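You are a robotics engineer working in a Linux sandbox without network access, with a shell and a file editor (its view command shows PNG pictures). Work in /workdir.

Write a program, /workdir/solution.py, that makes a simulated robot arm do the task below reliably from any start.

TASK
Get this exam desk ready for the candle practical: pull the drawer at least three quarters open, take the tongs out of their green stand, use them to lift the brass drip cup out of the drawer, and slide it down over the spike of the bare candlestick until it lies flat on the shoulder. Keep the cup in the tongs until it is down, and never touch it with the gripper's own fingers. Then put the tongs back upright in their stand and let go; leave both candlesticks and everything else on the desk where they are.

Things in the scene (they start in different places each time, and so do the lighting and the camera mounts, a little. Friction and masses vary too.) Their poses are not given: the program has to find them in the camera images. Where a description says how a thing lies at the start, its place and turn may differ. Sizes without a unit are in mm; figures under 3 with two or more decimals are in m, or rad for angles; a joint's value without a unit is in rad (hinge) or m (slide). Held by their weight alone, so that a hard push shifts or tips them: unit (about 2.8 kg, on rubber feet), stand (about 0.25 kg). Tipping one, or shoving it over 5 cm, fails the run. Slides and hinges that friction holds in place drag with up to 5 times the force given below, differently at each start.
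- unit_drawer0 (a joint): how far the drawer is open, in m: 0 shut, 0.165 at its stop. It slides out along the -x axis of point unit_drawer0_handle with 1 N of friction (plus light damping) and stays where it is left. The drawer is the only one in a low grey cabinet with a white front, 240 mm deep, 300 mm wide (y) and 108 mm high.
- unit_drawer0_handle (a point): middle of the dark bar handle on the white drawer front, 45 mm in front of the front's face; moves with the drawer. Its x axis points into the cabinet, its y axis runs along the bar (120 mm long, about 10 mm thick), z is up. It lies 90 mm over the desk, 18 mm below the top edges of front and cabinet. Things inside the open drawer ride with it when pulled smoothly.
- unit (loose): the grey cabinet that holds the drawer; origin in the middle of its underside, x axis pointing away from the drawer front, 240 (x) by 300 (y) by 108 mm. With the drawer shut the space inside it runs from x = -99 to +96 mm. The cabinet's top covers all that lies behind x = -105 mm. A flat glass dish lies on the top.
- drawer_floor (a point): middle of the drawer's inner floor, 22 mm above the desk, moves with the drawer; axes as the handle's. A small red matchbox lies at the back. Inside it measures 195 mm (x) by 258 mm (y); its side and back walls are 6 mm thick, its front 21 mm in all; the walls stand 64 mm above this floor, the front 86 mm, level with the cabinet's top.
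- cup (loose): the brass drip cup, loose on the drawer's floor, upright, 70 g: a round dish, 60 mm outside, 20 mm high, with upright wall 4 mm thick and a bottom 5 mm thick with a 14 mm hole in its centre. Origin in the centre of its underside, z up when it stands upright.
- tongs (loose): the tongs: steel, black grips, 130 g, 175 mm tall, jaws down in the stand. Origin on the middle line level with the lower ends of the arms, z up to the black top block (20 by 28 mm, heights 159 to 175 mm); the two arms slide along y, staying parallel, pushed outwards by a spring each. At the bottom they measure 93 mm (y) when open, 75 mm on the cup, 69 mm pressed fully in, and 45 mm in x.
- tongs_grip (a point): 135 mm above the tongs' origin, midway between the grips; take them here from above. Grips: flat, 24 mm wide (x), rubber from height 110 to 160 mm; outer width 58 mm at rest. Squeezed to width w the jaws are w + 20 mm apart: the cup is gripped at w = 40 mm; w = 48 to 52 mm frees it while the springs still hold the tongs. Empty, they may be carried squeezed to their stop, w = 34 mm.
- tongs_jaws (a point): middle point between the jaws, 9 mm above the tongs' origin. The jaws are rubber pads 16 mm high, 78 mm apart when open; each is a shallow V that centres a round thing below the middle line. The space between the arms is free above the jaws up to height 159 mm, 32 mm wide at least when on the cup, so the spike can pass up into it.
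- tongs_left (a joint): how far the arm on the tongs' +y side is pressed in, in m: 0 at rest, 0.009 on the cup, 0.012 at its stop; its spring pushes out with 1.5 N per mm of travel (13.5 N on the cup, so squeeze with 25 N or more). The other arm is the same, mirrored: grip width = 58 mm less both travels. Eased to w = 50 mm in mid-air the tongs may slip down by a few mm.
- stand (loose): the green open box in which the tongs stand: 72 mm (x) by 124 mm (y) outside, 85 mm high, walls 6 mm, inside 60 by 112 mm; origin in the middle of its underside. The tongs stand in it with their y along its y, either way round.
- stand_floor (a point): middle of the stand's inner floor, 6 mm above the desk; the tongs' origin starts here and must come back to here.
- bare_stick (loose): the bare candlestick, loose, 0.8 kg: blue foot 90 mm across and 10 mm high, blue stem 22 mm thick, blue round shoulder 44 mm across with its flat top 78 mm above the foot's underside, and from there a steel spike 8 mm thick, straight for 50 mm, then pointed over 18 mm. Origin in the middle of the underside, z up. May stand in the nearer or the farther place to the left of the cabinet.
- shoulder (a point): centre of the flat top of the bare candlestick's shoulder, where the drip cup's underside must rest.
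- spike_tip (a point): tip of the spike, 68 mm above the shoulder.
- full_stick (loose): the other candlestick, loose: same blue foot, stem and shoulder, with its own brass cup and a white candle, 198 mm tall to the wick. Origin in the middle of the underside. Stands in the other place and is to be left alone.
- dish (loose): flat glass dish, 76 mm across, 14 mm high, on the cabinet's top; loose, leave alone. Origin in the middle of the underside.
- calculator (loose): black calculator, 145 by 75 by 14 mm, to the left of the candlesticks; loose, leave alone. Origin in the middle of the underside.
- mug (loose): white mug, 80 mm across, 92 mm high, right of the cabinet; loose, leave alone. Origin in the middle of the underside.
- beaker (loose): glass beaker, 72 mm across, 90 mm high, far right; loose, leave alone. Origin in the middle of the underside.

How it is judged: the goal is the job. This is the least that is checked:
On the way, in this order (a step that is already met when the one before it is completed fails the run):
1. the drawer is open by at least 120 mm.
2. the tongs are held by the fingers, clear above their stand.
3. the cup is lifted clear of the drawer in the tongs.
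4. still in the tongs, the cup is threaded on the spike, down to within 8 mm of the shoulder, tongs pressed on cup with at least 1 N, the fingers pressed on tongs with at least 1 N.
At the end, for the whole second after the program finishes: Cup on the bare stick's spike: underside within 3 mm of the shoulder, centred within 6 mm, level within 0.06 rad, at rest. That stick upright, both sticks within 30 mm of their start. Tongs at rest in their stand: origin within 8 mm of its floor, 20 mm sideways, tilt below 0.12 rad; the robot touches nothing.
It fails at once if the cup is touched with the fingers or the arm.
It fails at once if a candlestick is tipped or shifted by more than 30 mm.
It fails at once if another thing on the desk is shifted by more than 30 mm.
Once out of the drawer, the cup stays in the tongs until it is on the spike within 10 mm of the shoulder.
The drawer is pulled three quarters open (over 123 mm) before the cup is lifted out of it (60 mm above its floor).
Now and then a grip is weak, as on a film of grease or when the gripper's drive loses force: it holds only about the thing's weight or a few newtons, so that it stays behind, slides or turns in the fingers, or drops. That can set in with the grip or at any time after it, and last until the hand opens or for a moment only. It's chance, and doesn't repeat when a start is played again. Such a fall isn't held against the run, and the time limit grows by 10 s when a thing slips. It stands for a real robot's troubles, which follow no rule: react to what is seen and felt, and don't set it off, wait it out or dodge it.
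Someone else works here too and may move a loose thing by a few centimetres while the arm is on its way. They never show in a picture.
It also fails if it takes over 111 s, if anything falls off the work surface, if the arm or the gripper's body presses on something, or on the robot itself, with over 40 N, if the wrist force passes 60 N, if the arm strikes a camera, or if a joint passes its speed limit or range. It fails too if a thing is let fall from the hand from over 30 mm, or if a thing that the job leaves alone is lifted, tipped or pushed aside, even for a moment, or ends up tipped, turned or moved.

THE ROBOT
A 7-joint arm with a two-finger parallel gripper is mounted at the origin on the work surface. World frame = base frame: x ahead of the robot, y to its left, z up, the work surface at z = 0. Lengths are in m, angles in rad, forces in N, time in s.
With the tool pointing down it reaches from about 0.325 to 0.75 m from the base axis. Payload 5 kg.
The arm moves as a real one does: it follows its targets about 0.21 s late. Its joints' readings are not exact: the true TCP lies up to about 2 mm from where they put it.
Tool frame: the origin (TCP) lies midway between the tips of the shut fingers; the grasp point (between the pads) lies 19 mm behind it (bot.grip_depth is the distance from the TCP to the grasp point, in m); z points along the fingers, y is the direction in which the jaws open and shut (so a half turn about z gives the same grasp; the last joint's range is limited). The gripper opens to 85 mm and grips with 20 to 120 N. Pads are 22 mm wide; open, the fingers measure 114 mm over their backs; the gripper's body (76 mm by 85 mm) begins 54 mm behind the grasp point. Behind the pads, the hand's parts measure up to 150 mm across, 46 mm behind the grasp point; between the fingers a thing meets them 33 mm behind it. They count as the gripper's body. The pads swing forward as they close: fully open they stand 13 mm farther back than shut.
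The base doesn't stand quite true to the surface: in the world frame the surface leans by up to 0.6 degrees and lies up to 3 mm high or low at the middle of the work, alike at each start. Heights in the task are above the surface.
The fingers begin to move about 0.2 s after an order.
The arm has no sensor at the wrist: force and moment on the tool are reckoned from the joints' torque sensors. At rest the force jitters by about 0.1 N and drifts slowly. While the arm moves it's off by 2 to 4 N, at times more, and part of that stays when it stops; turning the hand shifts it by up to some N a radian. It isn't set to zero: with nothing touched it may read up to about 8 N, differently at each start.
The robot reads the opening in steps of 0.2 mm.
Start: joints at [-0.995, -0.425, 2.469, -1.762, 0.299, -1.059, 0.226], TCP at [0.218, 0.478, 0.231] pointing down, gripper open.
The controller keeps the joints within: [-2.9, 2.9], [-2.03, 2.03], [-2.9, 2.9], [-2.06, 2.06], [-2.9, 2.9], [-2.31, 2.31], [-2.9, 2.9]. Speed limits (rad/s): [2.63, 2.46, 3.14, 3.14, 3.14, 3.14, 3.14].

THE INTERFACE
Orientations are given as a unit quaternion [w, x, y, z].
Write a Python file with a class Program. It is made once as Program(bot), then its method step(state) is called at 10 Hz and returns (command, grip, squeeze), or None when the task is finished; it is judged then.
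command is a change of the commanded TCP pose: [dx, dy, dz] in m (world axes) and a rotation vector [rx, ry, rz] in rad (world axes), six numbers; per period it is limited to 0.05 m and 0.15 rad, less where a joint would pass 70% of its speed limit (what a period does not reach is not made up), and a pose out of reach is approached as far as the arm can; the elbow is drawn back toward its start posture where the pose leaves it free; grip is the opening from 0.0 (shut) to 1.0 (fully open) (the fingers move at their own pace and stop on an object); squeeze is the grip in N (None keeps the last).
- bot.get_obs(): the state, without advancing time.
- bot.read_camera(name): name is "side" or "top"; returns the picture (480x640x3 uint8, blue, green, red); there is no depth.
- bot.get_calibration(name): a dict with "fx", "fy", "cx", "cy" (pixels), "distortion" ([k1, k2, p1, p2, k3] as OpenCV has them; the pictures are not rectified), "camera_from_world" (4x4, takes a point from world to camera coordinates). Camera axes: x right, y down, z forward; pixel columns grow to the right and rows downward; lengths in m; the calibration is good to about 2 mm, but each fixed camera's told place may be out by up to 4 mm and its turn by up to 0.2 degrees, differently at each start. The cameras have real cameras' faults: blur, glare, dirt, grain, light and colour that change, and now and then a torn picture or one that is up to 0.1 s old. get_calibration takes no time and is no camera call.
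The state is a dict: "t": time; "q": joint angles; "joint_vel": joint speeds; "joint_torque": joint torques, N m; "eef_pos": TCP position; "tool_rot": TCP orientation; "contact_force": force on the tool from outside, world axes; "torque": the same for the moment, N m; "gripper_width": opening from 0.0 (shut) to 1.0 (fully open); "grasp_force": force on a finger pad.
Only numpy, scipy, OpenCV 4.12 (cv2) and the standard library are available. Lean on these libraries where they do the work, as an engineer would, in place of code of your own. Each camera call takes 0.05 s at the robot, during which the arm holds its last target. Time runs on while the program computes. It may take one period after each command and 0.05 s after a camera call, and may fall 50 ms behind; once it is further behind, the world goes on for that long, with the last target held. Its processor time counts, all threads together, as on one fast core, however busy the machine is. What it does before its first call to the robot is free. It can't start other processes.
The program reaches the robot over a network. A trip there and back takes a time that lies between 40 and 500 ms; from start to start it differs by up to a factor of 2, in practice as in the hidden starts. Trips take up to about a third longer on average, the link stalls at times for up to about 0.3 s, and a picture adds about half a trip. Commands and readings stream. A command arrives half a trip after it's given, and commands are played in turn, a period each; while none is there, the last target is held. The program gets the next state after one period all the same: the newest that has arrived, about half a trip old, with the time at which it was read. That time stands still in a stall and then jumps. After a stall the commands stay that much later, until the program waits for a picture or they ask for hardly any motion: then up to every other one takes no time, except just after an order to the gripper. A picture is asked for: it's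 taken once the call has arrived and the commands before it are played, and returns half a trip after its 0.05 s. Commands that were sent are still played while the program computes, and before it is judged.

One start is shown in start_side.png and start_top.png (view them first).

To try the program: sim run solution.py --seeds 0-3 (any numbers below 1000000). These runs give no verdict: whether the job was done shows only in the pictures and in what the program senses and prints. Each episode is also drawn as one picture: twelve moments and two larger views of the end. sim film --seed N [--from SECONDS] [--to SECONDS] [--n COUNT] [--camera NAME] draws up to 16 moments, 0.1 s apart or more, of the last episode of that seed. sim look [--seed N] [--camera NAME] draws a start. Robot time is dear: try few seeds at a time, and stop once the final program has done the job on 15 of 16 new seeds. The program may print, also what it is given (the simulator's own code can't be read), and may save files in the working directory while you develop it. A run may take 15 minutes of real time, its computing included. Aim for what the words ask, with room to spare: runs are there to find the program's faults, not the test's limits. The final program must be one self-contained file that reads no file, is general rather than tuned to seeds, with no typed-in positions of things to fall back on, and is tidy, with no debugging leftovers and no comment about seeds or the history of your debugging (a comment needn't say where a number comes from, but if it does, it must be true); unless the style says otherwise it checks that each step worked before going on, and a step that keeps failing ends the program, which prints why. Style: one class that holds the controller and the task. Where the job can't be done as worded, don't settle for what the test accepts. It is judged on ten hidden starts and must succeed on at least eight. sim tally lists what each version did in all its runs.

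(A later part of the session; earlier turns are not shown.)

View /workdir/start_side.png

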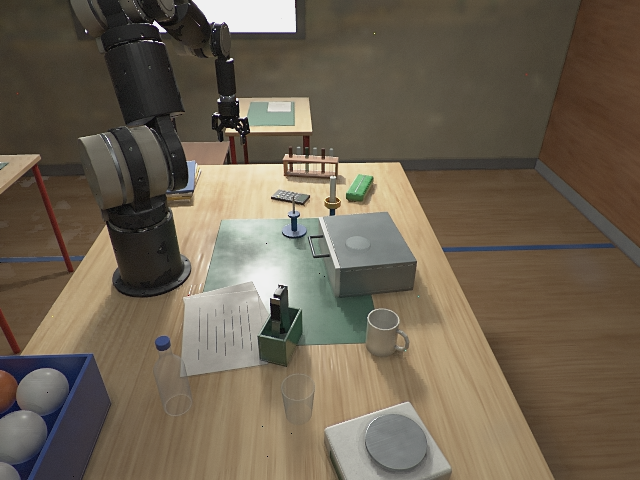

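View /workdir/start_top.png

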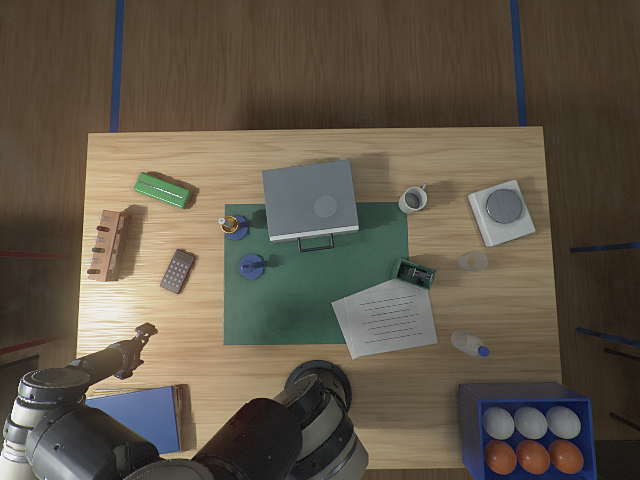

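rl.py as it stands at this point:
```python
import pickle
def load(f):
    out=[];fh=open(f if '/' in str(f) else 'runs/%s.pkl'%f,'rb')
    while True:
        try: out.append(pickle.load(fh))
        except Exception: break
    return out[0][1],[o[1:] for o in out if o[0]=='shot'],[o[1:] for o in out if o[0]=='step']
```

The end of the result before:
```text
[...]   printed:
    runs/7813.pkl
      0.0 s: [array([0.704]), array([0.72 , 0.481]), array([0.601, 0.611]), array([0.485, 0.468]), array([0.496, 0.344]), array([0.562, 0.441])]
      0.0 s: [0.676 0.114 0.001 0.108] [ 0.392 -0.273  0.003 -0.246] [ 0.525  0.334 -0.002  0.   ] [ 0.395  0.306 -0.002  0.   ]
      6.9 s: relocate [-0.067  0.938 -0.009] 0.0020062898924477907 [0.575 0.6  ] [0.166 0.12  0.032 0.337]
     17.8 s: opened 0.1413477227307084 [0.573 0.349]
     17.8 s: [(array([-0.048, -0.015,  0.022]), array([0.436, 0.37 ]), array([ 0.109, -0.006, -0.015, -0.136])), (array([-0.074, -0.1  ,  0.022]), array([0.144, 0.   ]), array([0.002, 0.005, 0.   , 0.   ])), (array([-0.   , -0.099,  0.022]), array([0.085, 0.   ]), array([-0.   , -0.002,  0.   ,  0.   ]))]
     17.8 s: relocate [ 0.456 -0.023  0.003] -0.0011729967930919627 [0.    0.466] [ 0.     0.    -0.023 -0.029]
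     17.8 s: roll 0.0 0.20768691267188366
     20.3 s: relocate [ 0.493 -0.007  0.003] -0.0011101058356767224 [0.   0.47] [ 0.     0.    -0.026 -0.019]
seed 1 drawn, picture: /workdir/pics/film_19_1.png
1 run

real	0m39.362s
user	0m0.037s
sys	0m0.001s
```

```bash
cd /workdir; cat > lg.py <<'E'
import sys,numpy as np
from rl import load
np.set_printoptions(precision=1,suppress=True,linewidth=200)
cal,shots,steps=load(sys.argv[1]);a,b=map(float,sys.argv[2:4]);k=int(sys.argv[4]) if len(sys.argv)>4 else 1
for st,T,w in steps[::k]:
    if a<=st['t']<=b: print('%.2f'%st['t'],st['eef_pos']*1e3,T[:3,3]*1e3,'F',st['contact_force'],'M',(st['torque']*10),'w %.1f %.0f gf %.1f'%(st['gripper_width']*85,w*1e3,st['grasp_force']),'v %.3f'%abs(st['joint_vel']).max(),'q1 %.2f q3 %.2f q4 %.2f'%tuple(st['q'][[0,2,3]]))
E
python3 lg.py 7813 5 26; sim film --seed 1 --from 8 --to 25.1 --n 12 --camera side
```

```text
5.02 [535.4 101.3 146.8] [535.9 100.6 125.7] F [-3.2 -4.4 -0.8] M [-0.9  1.1 -4.1] w 0.0 0 gf 0.0 v 0.312 q1 -2.03 q3 2.51 q4 -1.77
5.12 [535.1 100.5 135.1] [535.9 100.6 125.7] F [-3.5 -3.4 -0.8] M [-0.7  1.1 -3.3] w 0.0 0 gf 0.0 v 0.201 q1 -2.04 q3 2.53 q4 -1.77
5.22 [535.3 100.  128.9] [535.9 100.6 125.7] F [-3.4 -3.1 -0.7] M [-0.7  1.  -2.9] w 0.0 0 gf 0.0 v 0.103 q1 -2.05 q3 2.54 q4 -1.78
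5.32 [535.8 100.5 127.2] [535.9 100.6 125.7] F [-3.5 -3.  -0.2] M [-0.6  1.  -2.9] w 0.0 0 gf 0.0 v 0.046 q1 -2.05 q3 2.54 q4 -1.78
5.42 [536.1 101.7 127.2] [535.9 100.6 125.7] F [-3.5 -3.5 -0.2] M [-0.9  1.  -3.5] w 0.0 0 gf 0.0 v 0.032 q1 -2.06 q3 2.55 q4 -1.78
5.52 [536.2 102.1 127.2] [535.9 100.6 125.7] F [-3.7 -3.8 -0.1] M [-0.8  1.2 -3.7] w 0.0 0 gf 0.0 v 0.029 q1 -2.06 q3 2.55 q4 -1.78
5.62 [536.1 101.8 126.8] [535.9 100.6 125.7] F [-4.2 -3.7 -0.2] M [-0.9  1.3 -3.7] w 0.0 0 gf 0.0 v 0.025 q1 -2.06 q3 2.55 q4 -1.78
5.72 [536.1 101.4 126.4] [535.9 100.6 125.7] F [-4.3 -3.8 -0.3] M [-0.8  1.3 -3.8] w 0.0 0 gf 0.0 v 0.023 q1 -2.06 q3 2.56 q4 -1.78
5.82 [536. 101. 126.] [535.9 100.6 125.7] F [-4.2 -4.  -0.3] M [-0.9  1.3 -3.9] w 0.0 0 gf 0.0 v 0.022 q1 -2.06 q3 2.56 q4 -1.78
5.92 [535.9 100.8 125.8] [535.9 100.6 125.7] F [-4.4 -4.  -0.3] M [-0.8  1.2 -3.8] w 0.0 0 gf 0.0 v 0.021 q1 -2.06 q3 2.56 q4 -1.78
6.02 [535.9 100.8 125.7] [535.9 100.6 125.7] F [-4.4 -3.7 -0.3] M [-0.9  1.3 -3.8] w 0.0 0 gf 0.0 v 0.020 q1 -2.06 q3 2.56 q4 -1.78
6.12 [535.9 100.8 125.8] [535.9 100.6 125.7] F [-4.5 -3.8 -0.2] M [-0.9  1.4 -3.8] w 0.0 0 gf 0.0 v 0.020 q1 -2.06 q3 2.56 q4 -1.78
6.22 [536.  100.9 125.9] [535.9 100.6 125.7] F [-4.6 -3.8 -0.3] M [-0.8  1.4 -3.8] w 0.0 0 gf 0.0 v 0.018 q1 -2.06 q3 2.57 q4 -1.78
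6.32 [536.  100.9 125.9] [535.9 100.6 125.7] F [-4.8 -3.8 -0.4] M [-0.8  1.4 -3.8] w 0.0 0 gf 0.0 v 0.017 q1 -2.07 q3 2.57 q4 -1.78
6.42 [536.  100.8 125.9] [535.9 100.6 125.7] F [-4.8 -3.8 -0.3] M [-0.8  1.4 -3.8] w 0.0 0 gf 0.0 v 0.017 q1 -2.07 q3 2.57 q4 -1.78
6.52 [536.  100.8 125.9] [535.9 100.6 125.7] F [-4.8 -3.8 -0.3] M [-0.8  1.5 -3.9] w 0.0 0 gf 0.0 v 0.017 q1 -2.07 q3 2.57 q4 -1.78
6.62 [535.9 100.8 125.8] [535.9 100.6 125.7] F [-4.7 -3.8 -0.3] M [-0.8  1.4 -3.8] w 0.0 0 gf 0.0 v 0.016 q1 -2.07 q3 2.57 q4 -1.78
6.72 [536.  100.8 125.9] [535.9 100.6 125.7] F [-4.6 -3.7 -0.3] M [-0.8  1.4 -3.8] w 0.0 0 gf 0.0 v 0.016 q1 -2.07 q3 2.57 q4 -1.78
6.82 [536.  100.8 125.9] [535.9 100.6 125.7] F [-4.6 -3.7 -0.3] M [-0.8  1.4 -3.7] w 0.0 0 gf 0.0 v 0.015 q1 -2.07 q3 2.58 q4 -1.78
6.92 [536.  100.8 125.9] [535.9 100.6 125.7] F [-4.7 -3.6 -0.4] M [-0.8  1.4 -3.7] w 0.0 0 gf 0.0 v 0.014 q1 -2.07 q3 2.58 q4 -1.78
7.62 [536.  100.8 125.9] [535.9 100.6 125.7] F [-4.8 -3.6 -0.3] M [-0.9  1.4 -3.8] w 0.0 0 gf 0.0 v 0.001 q1 -2.07 q3 2.58 q4 -1.78
7.72 [536.  100.8 125.9] [535.9 100.6 125.7] F [-4.6 -3.8 -0.2] M [-0.9  1.4 -3.8] w 0.0 0 gf 0.0 v 0.001 q1 -2.07 q3 2.58 q4 -1.78
7.82 [536.  100.9 125.9] [535.9 100.6 123.9] F [-4.7 -3.8 -0. ] M [-0.9  1.3 -3.8] w 0.0 0 gf 0.0 v 0.005 q1 -2.07 q3 2.58 q4 -1.78
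7.92 [536.  100.9 125.8] [535.9 100.5 118.7] F [-4.7 -3.9 -0.3] M [-0.9  1.4 -3.8] w 0.0 0 gf 0.0 v 0.010 q1 -2.07 q3 2.58 q4 -1.78
8.02 [535.9 100.8 125.8] [536.  100.5 110.9] F [-4.5 -4.  -0.1] M [-0.9  1.3 -3.9] w 0.0 0 gf 0.0 v 0.011 q1 -2.07 q3 2.58 q4 -1.78
8.12 [536.  100.9 125.7] [536.  100.4 101.8] F [-4.7 -4.   0.2] M [-0.9  1.1 -3.9] w 0.0 0 gf 0.0 v 0.017 q1 -2.07 q3 2.59 q4 -1.78
8.22 [536.3 101.2 124.9] [536.1 100.3  92.6] F [-4.3 -3.6 -0.3] M [-0.8  1.3 -3.7] w 0.0 0 gf 0.0 v 0.060 q1 -2.08 q3 2.59 q4 -1.79
8.32 [536.8 101.3 121.9] [536.1 100.2  84.8] F [-4.4 -4.5  0.1] M [-1.   1.2 -4.3] w 0.0 0 gf 0.0 v 0.114 q1 -2.08 q3 2.59 q4 -1.79
8.42 [536.6 101.4 115.5] [536.2 100.2  79.6] F [-4.4 -3.8 -0.6] M [-0.7  1.9 -3.8] w 0.0 0 gf 0.0 v 0.160 q1 -2.09 q3 2.60 q4 -1.79
8.52 [536.2 100.8 106.8] [536.2 100.2  77.8] F [-4.4 -3.9 -0.6] M [-0.8  1.7 -3.8] w 0.0 0 gf 0.0 v 0.185 q1 -2.09 q3 2.62 q4 -1.79
8.62 [535.9 100.   97.4] [535.2 100.1  77.7] F [-4.4 -3.7 -1.2] M [-0.7  2.1 -3.7] w 0.0 0 gf 0.0 v 0.183 q1 -2.10 q3 2.63 q4 -1.80
8.72 [535.7  99.5  88.9] [532.5  99.8  77.7] F [-4.4 -4.1 -1.3] M [-0.8  1.9 -4. ] w 0.0 0 gf 0.0 v 0.154 q1 -2.11 q3 2.64 q4 -1.80
8.82 [535.6  99.3  82.8] [528.2  99.3  77.7] F [-4.2 -3.9 -1. ] M [-0.8  1.7 -3.7] w 0.0 0 gf 0.0 v 0.104 q1 -2.12 q3 2.65 q4 -1.80
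8.92 [535.7  99.4  79.5] [522.4  98.7  77.7] F [-4.7 -3.9 -0.8] M [-0.9  1.5 -3.9] w 0.0 0 gf 0.0 v 0.050 q1 -2.12 q3 2.66 q4 -1.80
9.02 [535.3  99.8  78.6] [515.6  97.9  77.7] F [-4.2 -4.1 -1.2] M [-0.8  1.9 -4. ] w 0.0 0 gf 0.0 v 0.021 q1 -2.12 q3 2.66 q4 -1.80
9.12 [533.7  99.6  78.3] [508.2  97.1  77.6] F [-4.  -4.6 -1. ] M [-0.9  1.8 -4.4] w 0.0 0 gf 0.0 v 0.043 q1 -2.12 q3 2.66 q4 -1.81
9.22 [530.9  99.1  78.2] [500.5  96.3  77.6] F [-3.4 -4.3 -0.6] M [-0.9  1.2 -4.1] w 0.0 0 gf 0.0 v 0.065 q1 -2.12 q3 2.66 q4 -1.81
9.32 [525.9  98.7  78.2] [493.1  95.5  77.6] F [-4.1 -3.9 -1.6] M [-1.7  1.3 -3.1] w 0.0 0 gf 0.3 v 0.080 q1 -2.12 q3 2.66 q4 -1.82
9.42 [519.7  98.3  78.1] [486.3  94.8  77.5] F [-1.8 -5.5 -2.3] M [-3.7 -1.4 -3.5] w 0.0 0 gf 0.9 v 0.100 q1 -2.12 q3 2.67 q4 -1.83
9.52 [512.6  97.7  77.9] [480.5  94.1  77.5] F [-0.9 -5.7 -1.5] M [-4.1 -2.5 -3.4] w 0.0 0 gf 1.0 v 0.108 q1 -2.11 q3 2.67 q4 -1.84
9.62 [505.2  97.1  77.9] [476.2  93.7  77.5] F [-1.  -4.9 -1.8] M [-3.5 -2.9 -2.8] w 0.0 0 gf 1.0 v 0.112 q1 -2.11 q3 2.67 q4 -1.85
9.72 [497.8  96.4  77.8] [473.5  93.4  77.5] F [-1.1 -4.5 -2.5] M [-2.8 -3.1 -2.8] w 0.0 0 gf 1.0 v 0.108 q1 -2.10 q3 2.67 q4 -1.86
9.82 [490.8  95.8  77.8] [472.5  93.3  77.5] F [-2.3 -4.6 -2.9] M [-2.1 -2.5 -3.7] w 0.0 0 gf 1.0 v 0.098 q1 -2.10 q3 2.67 q4 -1.87
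9.92 [484.6  95.1  77.8] [474.   93.4  77.5] F [-2.7 -4.2 -3.8] M [-1.1 -1.8 -3.7] w 0.0 0 gf 1.0 v 0.084 q1 -2.10 q3 2.67 q4 -1.88
10.02 [479.7  94.6  77.7] [477.   93.7  77.5] F [-2.3 -4.  -4.1] M [-0.4 -1.4 -4.1] w 0.0 0 gf 1.0 v 0.064 q1 -2.09 q3 2.68 q4 -1.89
10.12 [476.1  94.1  77.7] [478.5  93.9  77.5] F [-1.8 -3.7 -3.5] M [ 0.2 -1.9 -4.1] w 0.0 0 gf 0.9 v 0.040 q1 -2.09 q3 2.68 q4 -1.89
10.22 [474.2  94.   77.7] [478.5  93.9  80.5] F [-1.  -4.2 -3.5] M [-0.2 -1.9 -4.2] w 0.0 0 gf 0.9 v 0.019 q1 -2.09 q3 2.68 q4 -1.89
10.32 [473.6  94.   77.7] [478.4  94.   88.7] F [-1.6 -5.5 -2.4] M [-2.5 -1.  -3.8] w 0.0 0 gf 0.6 v 0.040 q1 -2.09 q3 2.68 q4 -1.89
10.42 [475.1  94.8  77.9] [478.4  94.1 100. ] F [-2.8 -4.5 -1.2] M [-1.2  1.2 -4.3] w 0.0 0 gf 0.0 v 0.080 q1 -2.09 q3 2.68 q4 -1.89
10.52 [476.9  94.4  77.7] [478.3  94.2 111.2] F [-2.4 -4.  -0.7] M [-1.   0.6 -3.5] w 0.0 0 gf 0.0 v 0.047 q1 -2.10 q3 2.68 q4 -1.88
10.62 [476.8  93.3  78.8] [478.3  94.3 119.5] F [-2.4 -3.8 -1.8] M [-0.9  1.2 -3.6] w 0.0 0 gf 0.0 v 0.099 q1 -2.10 q3 2.68 q4 -1.88
10.72 [477.   91.9  84. ] [478.3  94.3 122.5] F [-3.  -4.6 -2. ] M [-1.3  1.3 -3.9] w 0.0 0 gf 0.0 v 0.172 q1 -2.09 q3 2.67 q4 -1.88
10.82 [477.9  92.5  93.8] [480.8  94.6 122.5] F [-2.4 -4.  -1.7] M [-1.   1.2 -3.5] w 0.0 0 gf 0.0 v 0.225 q1 -2.08 q3 2.65 q4 -1.87
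10.92 [478.8  94.6 105.5] [488.2  95.4 122.5] F [-2.8 -3.7 -2.1] M [-0.7  2.  -3.5] w 0.0 0 gf 0.0 v 0.235 q1 -2.07 q3 2.64 q4 -1.87
11.02 [479.3  96.4 115.4] [499.1  96.6 122.6] F [-2.6 -3.5 -1.4] M [-0.7  1.8 -3.3] w 0.0 0 gf 0.0 v 0.164 q1 -2.06 q3 2.63 q4 -1.87
11.12 [479.6  97.  121. ] [512.1  98.  122.6] F [-3.1 -3.5 -2.1] M [-0.6  2.5 -3.3] w 0.0 0 gf 0.0 v 0.077 q1 -2.05 q3 2.62 q4 -1.86
11.22 [481.   96.6 122.4] [525.   99.4 122.7] F [-3.6 -4.3 -1.8] M [-1.   2.4 -4. ] w 0.0 0 gf 0.0 v 0.061 q1 -2.05 q3 2.61 q4 -1.86
11.32 [485.3  96.7 122.3] [536.  100.6 122.7] F [-3.4 -4.3 -1.8] M [-1.   2.1 -4. ] w 0.0 0 gf 0.0 v 0.122 q1 -2.06 q3 2.61 q4 -1.85
11.42 [493.6  96.8 121.9] [543.3 101.4 122.8] F [-3.4 -4.4 -1.4] M [-1.   1.7 -4. ] w 0.0 0 gf 0.0 v 0.172 q1 -2.06 q3 2.61 q4 -1.84
11.52 [505.   97.3 121.9] [545.9 101.7 122.8] F [-3.1 -4.6 -1.3] M [-1.   1.7 -4. ] w 0.0 0 gf 0.0 v 0.201 q1 -2.07 q3 2.61 q4 -1.82
11.62 [517.3  98.2 122. ] [545.9 101.6 119.9] F [-4.3 -4.4 -2.1] M [-0.9  2.5 -4.2] w 0.0 0 gf 0.0 v 0.201 q1 -2.08 q3 2.61 q4 -1.80
11.72 [528.6  99.  122.2] [545.9 101.6 112.4] F [-3.9 -4.6 -2. ] M [-0.7  2.5 -4.3] w 0.0 0 gf 0.0 v 0.170 q1 -2.09 q3 2.61 q4 -1.78
11.82 [537.3  99.6 122.3] [546.  101.5 103.2] F [-4.3 -4.8 -2.1] M [-0.8  2.6 -4.6] w 0.0 0 gf 0.0 v 0.114 q1 -2.10 q3 2.61 q4 -1.76
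11.92 [542.4 100.2 122.2] [546.  101.4  95.7] F [-3.8 -4.9 -1.9] M [-0.9  2.4 -4.6] w 0.0 0 gf 0.0 v 0.050 q1 -2.10 q3 2.61 q4 -1.75
12.02 [544.9 101.3 120.9] [546.  101.4  92.8] F [-3.4 -5.3 -1.5] M [-1.   2.3 -5. ] w 0.0 0 gf 0.0 v 0.093 q1 -2.11 q3 2.62 q4 -1.75
12.12 [546.5 102.9 116.9] [545.1 101.3  92.8] F [-3.4 -4.9 -0.8] M [-0.9  1.8 -4.7] w 0.0 0 gf 0.0 v 0.150 q1 -2.11 q3 2.62 q4 -1.75
12.22 [546.8 103.3 109.3] [542.4 101.   92.8] F [-3.4 -3.9 -1.1] M [-0.7  2.  -3.9] w 0.0 0 gf 0.0 v 0.165 q1 -2.12 q3 2.63 q4 -1.75
12.32 [545.9 101.7 100.6] [538.  100.5  92.9] F [-3.9 -4.6 -1. ] M [-1.   1.5 -4.3] w 0.0 0 gf 0.0 v 0.146 q1 -2.13 q3 2.64 q4 -1.76
12.42 [545.2 100.2  94.5] [532.   99.9  93. ] F [-4.1 -4.6 -1. ] M [-1.   1.5 -4.2] w 0.0 0 gf 0.0 v 0.073 q1 -2.13 q3 2.65 q4 -1.76
12.52 [544.6 100.1  92.6] [524.7  99.1  93.1] F [-4.3 -4.2  0.1] M [-1.   1.  -4.1] w 0.0 0 gf 0.0 v 0.019 q1 -2.13 q3 2.65 q4 -1.76
12.62 [543.8 101.   93. ] [516.3  98.2  93.2] F [-3.7 -3.8  0.2] M [-0.8  0.7 -3.8] w 0.0 0 gf 0.0 v 0.049 q1 -2.13 q3 2.66 q4 -1.76
12.72 [540.4 101.5  93.7] [507.   97.2  93.3] F [-4.3 -3.9 -0.2] M [-0.9  1.3 -3.8] w 0.0 0 gf 0.0 v 0.103 q1 -2.13 q3 2.66 q4 -1.76
12.82 [535.3 101.1  93.9] [497.3  96.1  93.5] F [-3.7 -3.8 -1. ] M [-0.7  1.7 -3.8] w 0.0 0 gf 0.0 v 0.137 q1 -2.13 q3 2.66 q4 -1.76
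12.92 [528.8 100.1  93.6] [487.4  95.   93.6] F [ 3.8 -3.1 -1.9] M [ 1.3 -9.7 -3.8] w 0.0 0 gf 2.8 v 0.154 q1 -2.14 q3 2.66 q4 -1.76
13.02 [521.1  99.2  93.3] [477.6  94.   93.8] F [-1.2 -2.9 -0.5] M [ 3.2 -2.5 -5. ] w -0.0 0 gf 1.1 v 0.192 q1 -2.14 q3 2.67 q4 -1.76
13.12 [512.3  98.2  93.2] [468.4  93.   93.9] F [-1.2 -2.6 -3.1] M [ 2.2 -2.4 -4.4] w 0.0 0 gf 1.0 v 0.203 q1 -2.14 q3 2.67 q4 -1.77
13.22 [502.9  97.   93.4] [460.   92.1  94. ] F [-1.6 -3.4 -2.6] M [ 0.6 -3.3 -4. ] w 0.0 0 gf 1.0 v 0.208 q1 -2.14 q3 2.68 q4 -1.77
13.32 [493.3  95.9  93.6] [452.7  91.3  94.1] F [-0.6 -2.8 -2.8] M [ 0.2 -3.9 -3.1] w 0.0 0 gf 1.0 v 0.209 q1 -2.14 q3 2.68 q4 -1.77
13.42 [483.7  94.8  93.7] [446.7  90.6  94.2] F [-0.8 -3.9 -2.5] M [-0.5 -4.3 -3.7] w 0.0 0 gf 1.0 v 0.200 q1 -2.15 q3 2.69 q4 -1.77
13.52 [474.3  93.8  93.8] [442.3  90.2  94.3] F [-0.5 -2.9 -2.6] M [-0.2 -4.3 -3. ] w 0.0 0 gf 1.0 v 0.187 q1 -2.15 q3 2.69 q4 -1.77
13.62 [465.6  92.9  93.9] [439.6  89.9  94.3] F [-1.2 -3.8 -3.8] M [-0.4 -3.4 -3.7] w 0.0 0 gf 1.0 v 0.165 q1 -2.15 q3 2.70 q4 -1.78
13.72 [457.7  92.   94.1] [438.6  89.8  94.3] F [-1.1 -3.2 -3.7] M [-0.2 -3.6 -2.9] w 0.0 0 gf 0.9 v 0.143 q1 -2.15 q3 2.70 q4 -1.78
13.82 [451.1  91.3  94.3] [440.1  89.9  94.3] F [ 0.2 -3.6 -4. ] M [-0.6 -3.7 -2.9] w 0.0 0 gf 0.9 v 0.114 q1 -2.15 q3 2.70 q4 -1.78
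13.92 [446.   90.8  94.5] [443.1  90.2  94.3] F [-1.2 -3.1 -4.3] M [-0.6 -2.6 -2.6] w 0.0 0 gf 0.9 v 0.085 q1 -2.15 q3 2.71 q4 -1.78
14.02 [442.4  90.5  94.6] [444.6  90.4  94.3] F [-0.8 -3.5 -3.5] M [-0.8 -3.4 -2.8] w 0.0 0 gf 0.8 v 0.052 q1 -2.15 q3 2.71 q4 -1.78
14.12 [440.3  90.2  94.6] [444.6  90.4  97.4] F [-0.9 -2.8 -3.1] M [ 0.4 -3.5 -3.2] w 0.0 0 gf 0.8 v 0.035 q1 -2.15 q3 2.71 q4 -1.78
14.22 [439.7  90.   94.6] [444.5  90.5 106.4] F [-2.3 -3.4 -1.6] M [-1.   0.1 -2.8] w 0.0 0 gf 0.0 v 0.058 q1 -2.16 q3 2.71 q4 -1.78
14.32 [441.5  90.4  94.6] [444.5  90.7 120.3] F [-3.3 -3.6 -1.4] M [-1.1  0.6 -3.1] w 0.0 0 gf 0.0 v 0.083 q1 -2.16 q3 2.71 q4 -1.77
14.42 [443.   90.3  94.4] [444.4  90.8 137.9] F [-3.5 -3.7 -1.7] M [-1.2  0.7 -3.3] w 0.0 0 gf 0.0 v 0.042 q1 -2.16 q3 2.71 q4 -1.77
14.52 [442.9  89.5  95.5] [444.3  91.  157.3] F [-3.9 -3.5 -2.1] M [-1.   1.  -3.2] w 0.0 0 gf 0.0 v 0.067 q1 -2.16 q3 2.71 q4 -1.77
14.62 [443.7  88.7 101.4] [444.1  91.2 176.8] F [-2.9 -3.3 -2.6] M [-0.9  0.8 -2.9] w 0.0 0 gf 0.0 v 0.186 q1 -2.16 q3 2.70 q4 -1.77
14.72 [444.3  89.  113.1] [444.1  91.4 194.4] F [-2.2 -4.2 -1.4] M [-1.4 -0.2 -3.3] w 0.0 0 gf 0.0 v 0.327 q1 -2.14 q3 2.69 q4 -1.77
14.82 [444.8  90.6 129.4] [444.   91.5 208.3] F [-2.7 -4.  -1.6] M [-1.3  0.4 -3.3] w 0.0 0 gf 0.0 v 0.410 q1 -2.12 q3 2.67 q4 -1.77
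14.92 [445.2  92.  148. ] [443.9  91.6 217.3] F [-4.  -2.9 -1.1] M [-0.9  0.8 -2.9] w 0.0 0 gf 0.0 v 0.435 q1 -2.10 q3 2.64 q4 -1.78
15.02 [445.4  92.8 167.2] [443.9  91.6 220.3] F [-2.6 -5.4 -1.5] M [-1.7  0.7 -4.2] w 0.0 0 gf 0.0 v 0.429 q1 -2.07 q3 2.62 q4 -1.78
15.12 [445.   93.1 185.3] [444.9  88.8 220.8] F [-3.8 -5.5 -0.4] M [-2.   0.5 -4.8] w 0.0 85 gf 0.0 v 0.392 q1 -2.04 q3 2.59 q4 -1.78
15.22 [444.5  93.5 200.8] [447.7  80.2 222. ] F [-2.9 -4.2 -2. ] M [-1.2  1.5 -3.5] w 0.0 85 gf 0.0 v 0.321 q1 -2.02 q3 2.57 q4 -1.78
15.32 [444.5  94.1 212.3] [451.9  66.  224.1] F [-2.7 -3.8 -2.1] M [-1.   1.8 -3.4] w 0.0 85 gf 0.0 v 0.195 q1 -2.00 q3 2.55 q4 -1.77
15.42 [444.4  93.7 218.1] [457.   46.  226.8] F [-2.7 -4.  -1.1] M [-1.1  1.1 -3.6] w 0.0 85 gf 0.0 v 0.083 q1 -1.99 q3 2.54 q4 -1.77
15.52 [444.6  90.9 219.7] [461.9  20.8 230.2] F [-3.  -4.1 -1.8] M [-1.1  1.3 -3.9] w 3.6 85 gf 0.0 v 0.062 q1 -1.99 q3 2.54 q4 -1.77
15.62 [446.2  84.6 220.3] [465.9  -9.2 234.1] F [-4.  -3.8 -2.1] M [-0.8  1.9 -4. ] w 18.3 85 gf 0.0 v 0.172 q1 -2.00 q3 2.54 q4 -1.76
15.72 [449.7  72.9 221.9] [468.  -42.7 238.4] F [-3.6 -3.1 -1.7] M [-0.6  1.3 -3.5] w 33.0 85 gf 0.0 v 0.305 q1 -2.03 q3 2.53 q4 -1.76
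15.82 [454.4  55.8 224.6] [467.6 -78.3 242.9] F [-3.7 -2.5 -2.3] M [-0.2  1.8 -2.9] w 48.0 85 gf 0.0 v 0.416 q1 -2.06 q3 2.53 q4 -1.75
15.92 [459.4  33.8 227.9] [ 464.6 -114.2  247.5] F [-3.6 -2.5 -1.8] M [-0.4  1.5 -3. ] w 62.7 85 gf 0.0 v 0.509 q1 -2.11 q3 2.53 q4 -1.73
16.02 [463.9   7.1 231.5] [ 459.2 -148.5  252. ] F [-3.9 -3.6  0. ] M [-1.2  0.2 -3.9] w 76.4 85 gf 0.0 v 0.594 q1 -2.17 q3 2.52 q4 -1.72
16.12 [467.  -23.9 235.3] [ 452.1 -179.9  256.2] F [-2.3 -3.8 -1.8] M [-1.   0.7 -3.6] w 85.0 85 gf 0.0 v 0.659 q1 -2.23 q3 2.52 q4 -1.70
16.22 [468.  -57.9 239.5] [ 444.2 -207.2  260.1] F [-3.2 -3.4 -0.3] M [-1.1  0.  -3.3] w 85.0 85 gf 0.0 v 0.696 q1 -2.30 q3 2.51 q4 -1.68
16.32 [466.4 -93.3 243.9] [ 436.5 -229.8  263.5] F [-2.4 -3.3 -1. ] M [-1.1  0.3 -3.1] w 85.0 85 gf 0.0 v 0.703 q1 -2.37 q3 2.51 q4 -1.67
16.42 [ 462.4 -128.3  248.4] [ 429.7 -247.5  266.3] F [-2.8 -4.3 -0.3] M [-1.7 -0.1 -3.8] w 85.0 85 gf 0.0 v 0.679 q1 -2.44 q3 2.51 q4 -1.65
16.52 [ 456.2 -161.3  252.8] [ 424.4 -260.   268.3] F [-3.7 -3.4 -0.6] M [-1.3  0.5 -3. ] w 85.0 85 gf 0.0 v 0.630 q1 -2.50 q3 2.50 q4 -1.63
16.62 [ 448.6 -190.9  256.8] [ 421.1 -267.5  269.6] F [-3.4 -3.1 -0.7] M [-1.2  0.7 -2.8] w 85.0 85 gf 0.0 v 0.560 q1 -2.56 q3 2.50 q4 -1.62
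16.72 [ 440.7 -216.4  260.5] [ 420. -270.  270.] F [-4.  -4.4 -0.7] M [-1.7  0.8 -3.8] w 85.0 85 gf 0.0 v 0.475 q1 -2.61 q3 2.49 q4 -1.60
16.82 [ 433.1 -237.1  263.6] [ 420. -270.  270.] F [-4.1 -4.4 -1.4] M [-1.6  1.4 -3.7] w 85.0 85 gf 0.0 v 0.379 q1 -2.66 q3 2.49 q4 -1.59
16.92 [ 426.8 -252.7  266. ] [ 420. -270.  270.] F [-3.7 -4.5 -1.5] M [-1.6  1.4 -3.7] w 85.0 85 gf 0.0 v 0.276 q1 -2.69 q3 2.49 q4 -1.58
17.02 [ 422.5 -262.9  267.8] [ 420. -270.  270.] F [-4.1 -5.  -1. ] M [-2.   1.2 -4.2] w 85.0 85 gf 0.0 v 0.148 q1 -2.71 q3 2.49 q4 -1.58
17.12 [ 420.8 -267.3  269. ] [ 420. -270.  270.] F [-3.7 -4.1 -1.1] M [-1.5  1.1 -3.5] w 85.0 85 gf 0.0 v 0.069 q1 -2.72 q3 2.49 q4 -1.57
17.22 [ 420.6 -268.2  269.5] [ 420. -270.  270.] F [-3.8 -3.1 -0.8] M [-1.   0.8 -3.1] w 85.0 85 gf 0.0 v 0.031 q1 -2.72 q3 2.49 q4 -1.57
17.32 [ 420.7 -268.4  269.7] [ 420. -270.  270.] F [-3.6 -3.2 -0.9] M [-1.1  0.8 -3.2] w 85.0 85 gf 0.0 v 0.014 q1 -2.72 q3 2.49 q4 -1.57
17.42 [ 420.7 -268.6  269.9] [ 420. -270.  270.] F [-3.6 -3.1 -1. ] M [-1.   0.9 -3.2] w 85.0 85 gf 0.0 v 0.007 q1 -2.72 q3 2.49 q4 -1.57
17.52 [ 420.6 -268.9  270. ] [ 420. -270.  270.] F [-3.4 -3.4 -1.1] M [-1.2  0.8 -3.3] w 85.0 85 gf 0.0 v 0.005 q1 -2.72 q3 2.49 q4 -1.57
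17.62 [ 420.4 -269.4  270.1] [ 420. -270.  270.] F [-3.6 -3.  -1.1] M [-1.   0.9 -3.2] w 85.0 85 gf 0.0 v 0.007 q1 -2.72 q3 2.49 q4 -1.57
17.72 [ 420.2 -269.8  270.2] [ 420. -270.  270.] F [-3.6 -2.9 -1.3] M [-0.9  1.  -3. ] w 85.0 85 gf 0.0 v 0.004 q1 -2.72 q3 2.48 q4 -1.57
17.82 [ 420.1 -270.   270.2] [ 419.2 -270.1  267.4] F [-3.7 -2.8 -1.1] M [-0.9  0.9 -2.9] w 85.0 85 gf 0.0 v 0.004 q1 -2.72 q3 2.48 q4 -1.57
18.57 [ 420.  -269.9  270.1] [ 417.1 -270.5  259.9] F [-3.7 -2.8 -0.9] M [-1.   0.9 -3. ] w 85.0 85 gf 0.0 v 0.001 q1 -2.72 q3 2.48 q4 -1.57
18.68 [ 420.  -269.9  270.1] [ 413.8 -271.   248.6] F [-3.8 -3.  -1. ] M [-1.   0.8 -3.1] w 85.0 85 gf 0.0 v 0.001 q1 -2.72 q3 2.48 q4 -1.57
18.77 [ 420.  -269.8  270.1] [ 410.  -271.7  235.4] F [-3.8 -3.1 -1.1] M [-0.9  0.9 -3.1] w 85.0 85 gf 0.0 v 0.014 q1 -2.72 q3 2.48 q4 -1.57
18.88 [ 420.1 -269.6  268.5] [ 406.1 -272.3  222.1] F [-3.5 -3.8 -0.3] M [-1.4  0.5 -3.6] w 85.0 85 gf 0.0 v 0.112 q1 -2.72 q3 2.48 q4 -1.57
18.98 [ 418.8 -269.4  263.1] [ 402.9 -272.9  210.9] F [-3.  -4.5  0.1] M [-1.8  0.1 -4.2] w 85.0 85 gf 0.0 v 0.198 q1 -2.72 q3 2.48 q4 -1.59
19.07 [ 416.1 -269.8  254. ] [ 400.7 -273.2  203.4] F [-3.5 -4.9 -0.9] M [-1.7  0.9 -4.5] w 85.0 85 gf 0.0 v 0.280 q1 -2.73 q3 2.48 q4 -1.61
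19.18 [ 412.4 -270.6  242.3] [ 400.  -273.4  200.8] F [-3.8 -4.3  0.1] M [-1.8  0.1 -4.2] w 85.0 85 gf 0.0 v 0.321 q1 -2.73 q3 2.48 q4 -1.63
19.27 [ 408.4 -271.5  229.6] [ 400.  -273.4  200.8] F [-2.7 -4.2 -1.7] M [-1.3  0.9 -3.8] w 85.0 85 gf 0.0 v 0.321 q1 -2.74 q3 2.47 q4 -1.65
19.38 [ 404.7 -272.3  217.9] [ 400.  -273.4  200.8] F [-3.  -3.6 -1.6] M [-1.1  0.7 -3.3] w 85.0 85 gf 0.0 v 0.272 q1 -2.75 q3 2.47 q4 -1.68
19.48 [ 401.8 -273.   208.9] [ 400.  -273.4  200.8] F [-4.  -4.6 -1.5] M [-1.8  1.  -4.7] w 85.0 85 gf 0.0 v 0.183 q1 -2.75 q3 2.47 q4 -1.69
19.57 [ 400.2 -273.4  203.8] [ 400.  -273.4  200.8] F [-4.1 -4.2 -1.6] M [-1.5  1.2 -4.4] w 85.0 85 gf 0.0 v 0.092 q1 -2.76 q3 2.47 q4 -1.70
19.68 [ 400.1 -273.4  202.1] [ 400.  -273.4  200.8] F [-5.  -3.9 -0.7] M [-1.6  1.1 -4.6] w 85.0 85 gf 0.0 v 0.038 q1 -2.76 q3 2.47 q4 -1.71
19.77 [ 400.4 -273.1  201.7] [ 400.  -273.4  200.8] F [-5.  -4.2 -1.3] M [-1.4  1.5 -4.8] w 85.0 85 gf 0.0 v 0.016 q1 -2.76 q3 2.47 q4 -1.71
19.88 [ 400.5 -273.   201.5] [ 400.  -273.4  200.8] F [-4.9 -4.4 -1.3] M [-1.5  1.5 -5. ] w 85.0 85 gf 0.0 v 0.007 q1 -2.76 q3 2.47 q4 -1.71
19.98 [ 400.4 -273.   201.4] [ 400.  -273.4  200.8] F [-5.1 -4.5 -1.2] M [-1.5  1.4 -5. ] w 85.0 85 gf 0.0 v 0.003 q1 -2.76 q3 2.47 q4 -1.71
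20.07 [ 400.4 -273.   201.4] [ 400.  -273.4  200.8] F [-5.1 -4.5 -1.3] M [-1.6  1.6 -5. ] w 85.0 85 gf 0.0 v 0.002 q1 -2.76 q3 2.47 q4 -1.71
20.18 [ 400.3 -273.1  201.2] [ 400.  -273.4  200.8] F [-5.1 -4.2 -1.2] M [-1.5  1.5 -4.9] w 85.0 85 gf 0.0 v 0.005 q1 -2.76 q3 2.47 q4 -1.71
20.27 [ 400.1 -273.2  201.1] [ 399.6 -273.3  199.1] F [-5.1 -4.3 -1.3] M [-1.5  1.7 -5. ] w 85.0 85 gf 0.0 v 0.005 q1 -2.76 q3 2.47 q4 -1.71
20.97 [ 400.  -273.2  200.9] [ 398.7 -273.1  194.2] F [-4.8 -4.3 -1.5] M [-1.4  1.7 -4.9] w 85.0 85 gf 0.0 v 0.000 q1 -2.76 q3 2.47 q4 -1.71
21.07 [ 400.  -273.2  200.9] [ 397.3 -272.8  186.6] F [-5.  -4.2 -1.4] M [-1.4  1.7 -4.9] w 85.0 85 gf 0.0 v 0.000 q1 -2.76 q3 2.47 q4 -1.71
21.17 [ 400.  -273.3  200.8] [ 395.4 -272.4  177. ] F [-4.7 -4.4 -1.4] M [-1.3  1.6 -4.9] w 85.0 85 gf 0.0 v 0.018 q1 -2.76 q3 2.47 q4 -1.71
21.27 [ 400.  -273.3  199.7] [ 393.4 -272.   166.4] F [-4.7 -4.  -1.3] M [-1.2  1.7 -4.5] w 85.0 85 gf 0.0 v 0.065 q1 -2.76 q3 2.47 q4 -1.71
21.37 [ 399.5 -273.   196.3] [ 391.4 -271.6  155.8] F [-4.8 -3.9 -0.7] M [-1.5  1.3 -4.6] w 85.0 85 gf 0.0 v 0.132 q1 -2.76 q3 2.48 q4 -1.72
21.47 [ 398.3 -272.6  190.2] [ 389.5 -271.2  146.2] F [-5.1 -3.5 -0.3] M [-1.4  1.1 -4.4] w 85.0 85 gf 0.0 v 0.195 q1 -2.76 q3 2.48 q4 -1.73
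21.57 [ 396.6 -272.3  181.9] [ 388.1 -270.9  138.6] F [-3.4 -3.6 -0.2] M [-1.5  0.3 -3.7] w 85.0 85 gf 0.0 v 0.244 q1 -2.77 q3 2.49 q4 -1.74
21.67 [ 394.6 -271.9  172. ] [ 387.2 -270.7  133.7] F [-4.8 -3.9 -0.3] M [-1.7  0.9 -4.5] w 85.0 85 gf 0.0 v 0.270 q1 -2.77 q3 2.50 q4 -1.76
21.77 [ 392.5 -271.6  161.7] [ 386.8 -270.6  132.1] F [-3.4 -3.4 -0.6] M [-1.4  0.5 -3.6] w 85.0 85 gf 0.0 v 0.268 q1 -2.78 q3 2.51 q4 -1.77
21.87 [ 390.5 -271.3  152. ] [ 386.8 -270.6  132.1] F [-4.5 -3.1 -0.5] M [-1.2  0.7 -3.7] w 85.0 85 gf 0.0 v 0.243 q1 -2.78 q3 2.52 q4 -1.79
21.97 [ 388.8 -271.   143.7] [ 386.8 -270.6  132.1] F [-5.5 -3.8 -1.9] M [-1.1  1.9 -4.8] w 85.0 85 gf 0.0 v 0.193 q1 -2.79 q3 2.53 q4 -1.80
22.07 [ 387.5 -270.8  137.7] [ 386.8 -270.6  132.1] F [-3.8 -3.5 -1.4] M [-1.2  1.  -3.9] w 85.0 85 gf 0.0 v 0.124 q1 -2.79 q3 2.54 q4 -1.81
22.17 [ 386.9 -270.7  134.3] [ 386.8 -270.6  132.1] F [-4.2 -3.5 -1.4] M [-1.2  1.2 -4. ] w 85.0 85 gf 0.0 v 0.062 q1 -2.79 q3 2.54 q4 -1.81
22.27 [ 387.  -270.6  133.1] [ 386.8 -270.6  132.1] F [-4.1 -3.9 -1.1] M [-1.4  1.1 -4.3] w 85.0 85 gf 0.0 v 0.026 q1 -2.79 q3 2.55 q4 -1.81
22.37 [ 387.2 -270.4  132.8] [ 386.8 -270.6  132.1] F [-4.3 -3.6 -0.8] M [-1.4  0.9 -4.1] w 85.0 85 gf 0.0 v 0.011 q1 -2.79 q3 2.55 q4 -1.81
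22.47 [ 387.3 -270.3  132.6] [ 386.8 -270.6  132.1] F [-4.4 -3.7 -0.7] M [-1.5  1.  -4.2] w 85.0 85 gf 0.0 v 0.004 q1 -2.79 q3 2.55 q4 -1.81
22.57 [ 387.3 -270.3  132.5] [ 386.8 -270.6  132.1] F [-4.4 -3.7 -0.7] M [-1.5  0.9 -4.2] w 85.0 85 gf 0.0 v 0.001 q1 -2.79 q3 2.55 q4 -1.81
22.67 [ 387.2 -270.3  132.5] [ 386.8 -270.6  132.1] F [-4.4 -3.7 -0.8] M [-1.4  1.  -4.3] w 85.0 85 gf 0.0 v 0.002 q1 -2.79 q3 2.55 q4 -1.81
22.77 [ 387.1 -270.4  132.4] [ 386.8 -270.6  132.1] F [-4.2 -3.6 -0.6] M [-1.4  0.8 -4.1] w 85.0 60 gf 0.0 v 0.003 q1 -2.80 q3 2.55 q4 -1.81
22.87 [ 387.  -270.4  132.3] [ 386.8 -270.6  132.1] F [-4.1 -3.6 -0.6] M [-1.4  0.8 -4. ] w 85.0 60 gf 0.0 v 0.003 q1 -2.80 q3 2.55 q4 -1.81
22.97 [ 386.9 -270.4  132.2] [ 386.8 -270.6  132.1] F [-4.3 -3.4 -0.6] M [-1.5  0.7 -4. ] w 85.0 60 gf 0.0 v 0.002 q1 -2.80 q3 2.55 q4 -1.81
23.07 [ 386.9 -270.4  132.2] [ 386.8 -270.6  132.1] F [-4.2 -3.1 -0.5] M [-1.5  0.7 -3.9] w 85.0 60 gf 0.0 v 0.001 q1 -2.80 q3 2.55 q4 -1.81
23.17 [ 386.9 -270.4  132.2] [ 386.8 -270.6  132.1] F [-4.3 -3.4 -0.5] M [-1.5  0.7 -3.9] w 81.6 60 gf 0.0 v 0.001 q1 -2.80 q3 2.55 q4 -1.81
23.27 [ 386.9 -270.4  132.2] [ 386.8 -270.6  132.1] F [-4.3 -3.3 -0.4] M [-1.4  0.6 -3.9] w 68.3 60 gf 0.0 v 0.001 q1 -2.80 q3 2.55 q4 -1.81
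23.37 [ 386.9 -270.4  132.2] [ 386.8 -270.6  132.1] F [-4.3 -3.7 -0.1] M [-1.9  0.9 -3.8] w 60.1 60 gf 0.1 v 0.001 q1 -2.80 q3 2.55 q4 -1.81
23.47 [ 386.9 -270.4  132.2] [ 386.8 -270.6  132.1] F [-4.4 -3.6  0. ] M [-1.9  1.  -3.8] w 59.9 51 gf 0.1 v 0.001 q1 -2.80 q3 2.55 q4 -1.81
23.57 [ 386.9 -270.4  132.2] [ 386.8 -270.6  132.1] F [-4.5 -3.6 -0.2] M [-2.   1.  -3.8] w 59.9 51 gf 0.1 v 0.001 q1 -2.80 q3 2.55 q4 -1.81
23.67 [ 386.9 -270.4  132.2] [ 386.8 -270.6  132.1] F [-4.4 -3.6 -0.1] M [-1.9  1.  -3.8] w 59.9 51 gf 0.1 v 0.001 q1 -2.80 q3 2.55 q4 -1.81
23.77 [ 386.9 -270.4  132.2] [ 386.8 -270.6  132.1] F [-4.3 -3.6 -0.1] M [-1.9  0.9 -3.8] w 59.9 51 gf 0.1 v 0.001 q1 -2.80 q3 2.55 q4 -1.81
23.87 [ 386.9 -270.4  132.2] [ 386.8 -270.6  132.1] F [-4.6 -1.2  1.8] M [ 1.4  1.2 -4.3] w 56.5 51 gf 1.2 v 0.010 q1 -2.80 q3 2.55 q4 -1.81
23.97 [ 386.9 -270.4  132.2] [ 386.8 -270.6  132.1] F [-4.1 -2.4 13. ] M [ 2.5  4.3 -4.1] w 51.2 51 gf 6.3 v 0.000 q1 -2.80 q3 2.55 q4 -1.81
24.07 [ 386.9 -270.4  132.2] [ 386.8 -270.6  132.1] F [-4.  -2.5 13. ] M [ 2.6  4.4 -4.1] w 51.2 51 gf 6.4 v 0.001 q1 -2.80 q3 2.55 q4 -1.81
24.17 [ 386.9 -270.4  132.2] [ 386.8 -270.6  132.1] F [-4.1 -2.5 12.9] M [ 2.6  4.4 -4.1] w 51.2 51 gf 6.4 v 0.001 q1 -2.80 q3 2.55 q4 -1.81
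24.27 [ 386.9 -270.4  132.2] [ 386.8 -270.6  134.1] F [-4.3 -2.6 13. ] M [ 2.6  4.4 -4.1] w 51.2 51 gf 6.4 v 0.001 q1 -2.80 q3 2.55 q4 -1.81
24.37 [ 386.9 -270.4  132.2] [ 386.8 -270.6  138.1] F [-4.  -2.5 13.1] M [ 2.5  4.4 -4.1] w 51.2 51 gf 6.4 v 0.001 q1 -2.80 q3 2.55 q4 -1.81
24.47 [ 386.9 -270.4  132.2] [ 386.8 -270.6  140.1] F [-4.2 -2.6 13.1] M [ 2.6  4.4 -4.1] w 51.2 51 gf 6.4 v 0.001 q1 -2.80 q3 2.55 q4 -1.81
24.57 [ 386.9 -270.4  132.2] [ 386.8 -270.5  141.8] F [-4.2 -2.6 12.6] M [ 2.5  4.3 -4.1] w 51.2 0 gf 6.4 v 0.001 q1 -2.80 q3 2.55 q4 -1.81
24.67 [ 386.5 -270.2  132.7] [ 386.8 -270.5  146.9] F [-3.9 -3.  -2. ] M [-1.2  0.2 -3.7] w 51.2 0 gf 4.9 v 0.048 q1 -2.80 q3 2.55 q4 -1.81
24.77 [ 385.4 -270.5  135. ] [ 386.8 -270.4  155.1] F [-4.5 -3.2 -2.1] M [-1.4  0.6 -3.8] w 51.2 0 gf 4.9 v 0.064 q1 -2.79 q3 2.54 q4 -1.81
24.87 [ 386.3 -270.6  138.3] [ 386.8 -270.3  165.8] F [-4.3 -4.  -2. ] M [-1.7  0.5 -4.4] w 51.2 0 gf 4.9 v 0.060 q1 -2.79 q3 2.54 q4 -1.81
24.97 [ 386.9 -270.2  141.1] [ 386.7 -270.2  178.6] F [-4.1 -3.4 -3.4] M [-1.1  0.8 -3.9] w 47.6 0 gf 7.3 v 0.076 q1 -2.79 q3 2.53 q4 -1.81
picture: /workdir/pics/part_0_1.png
```

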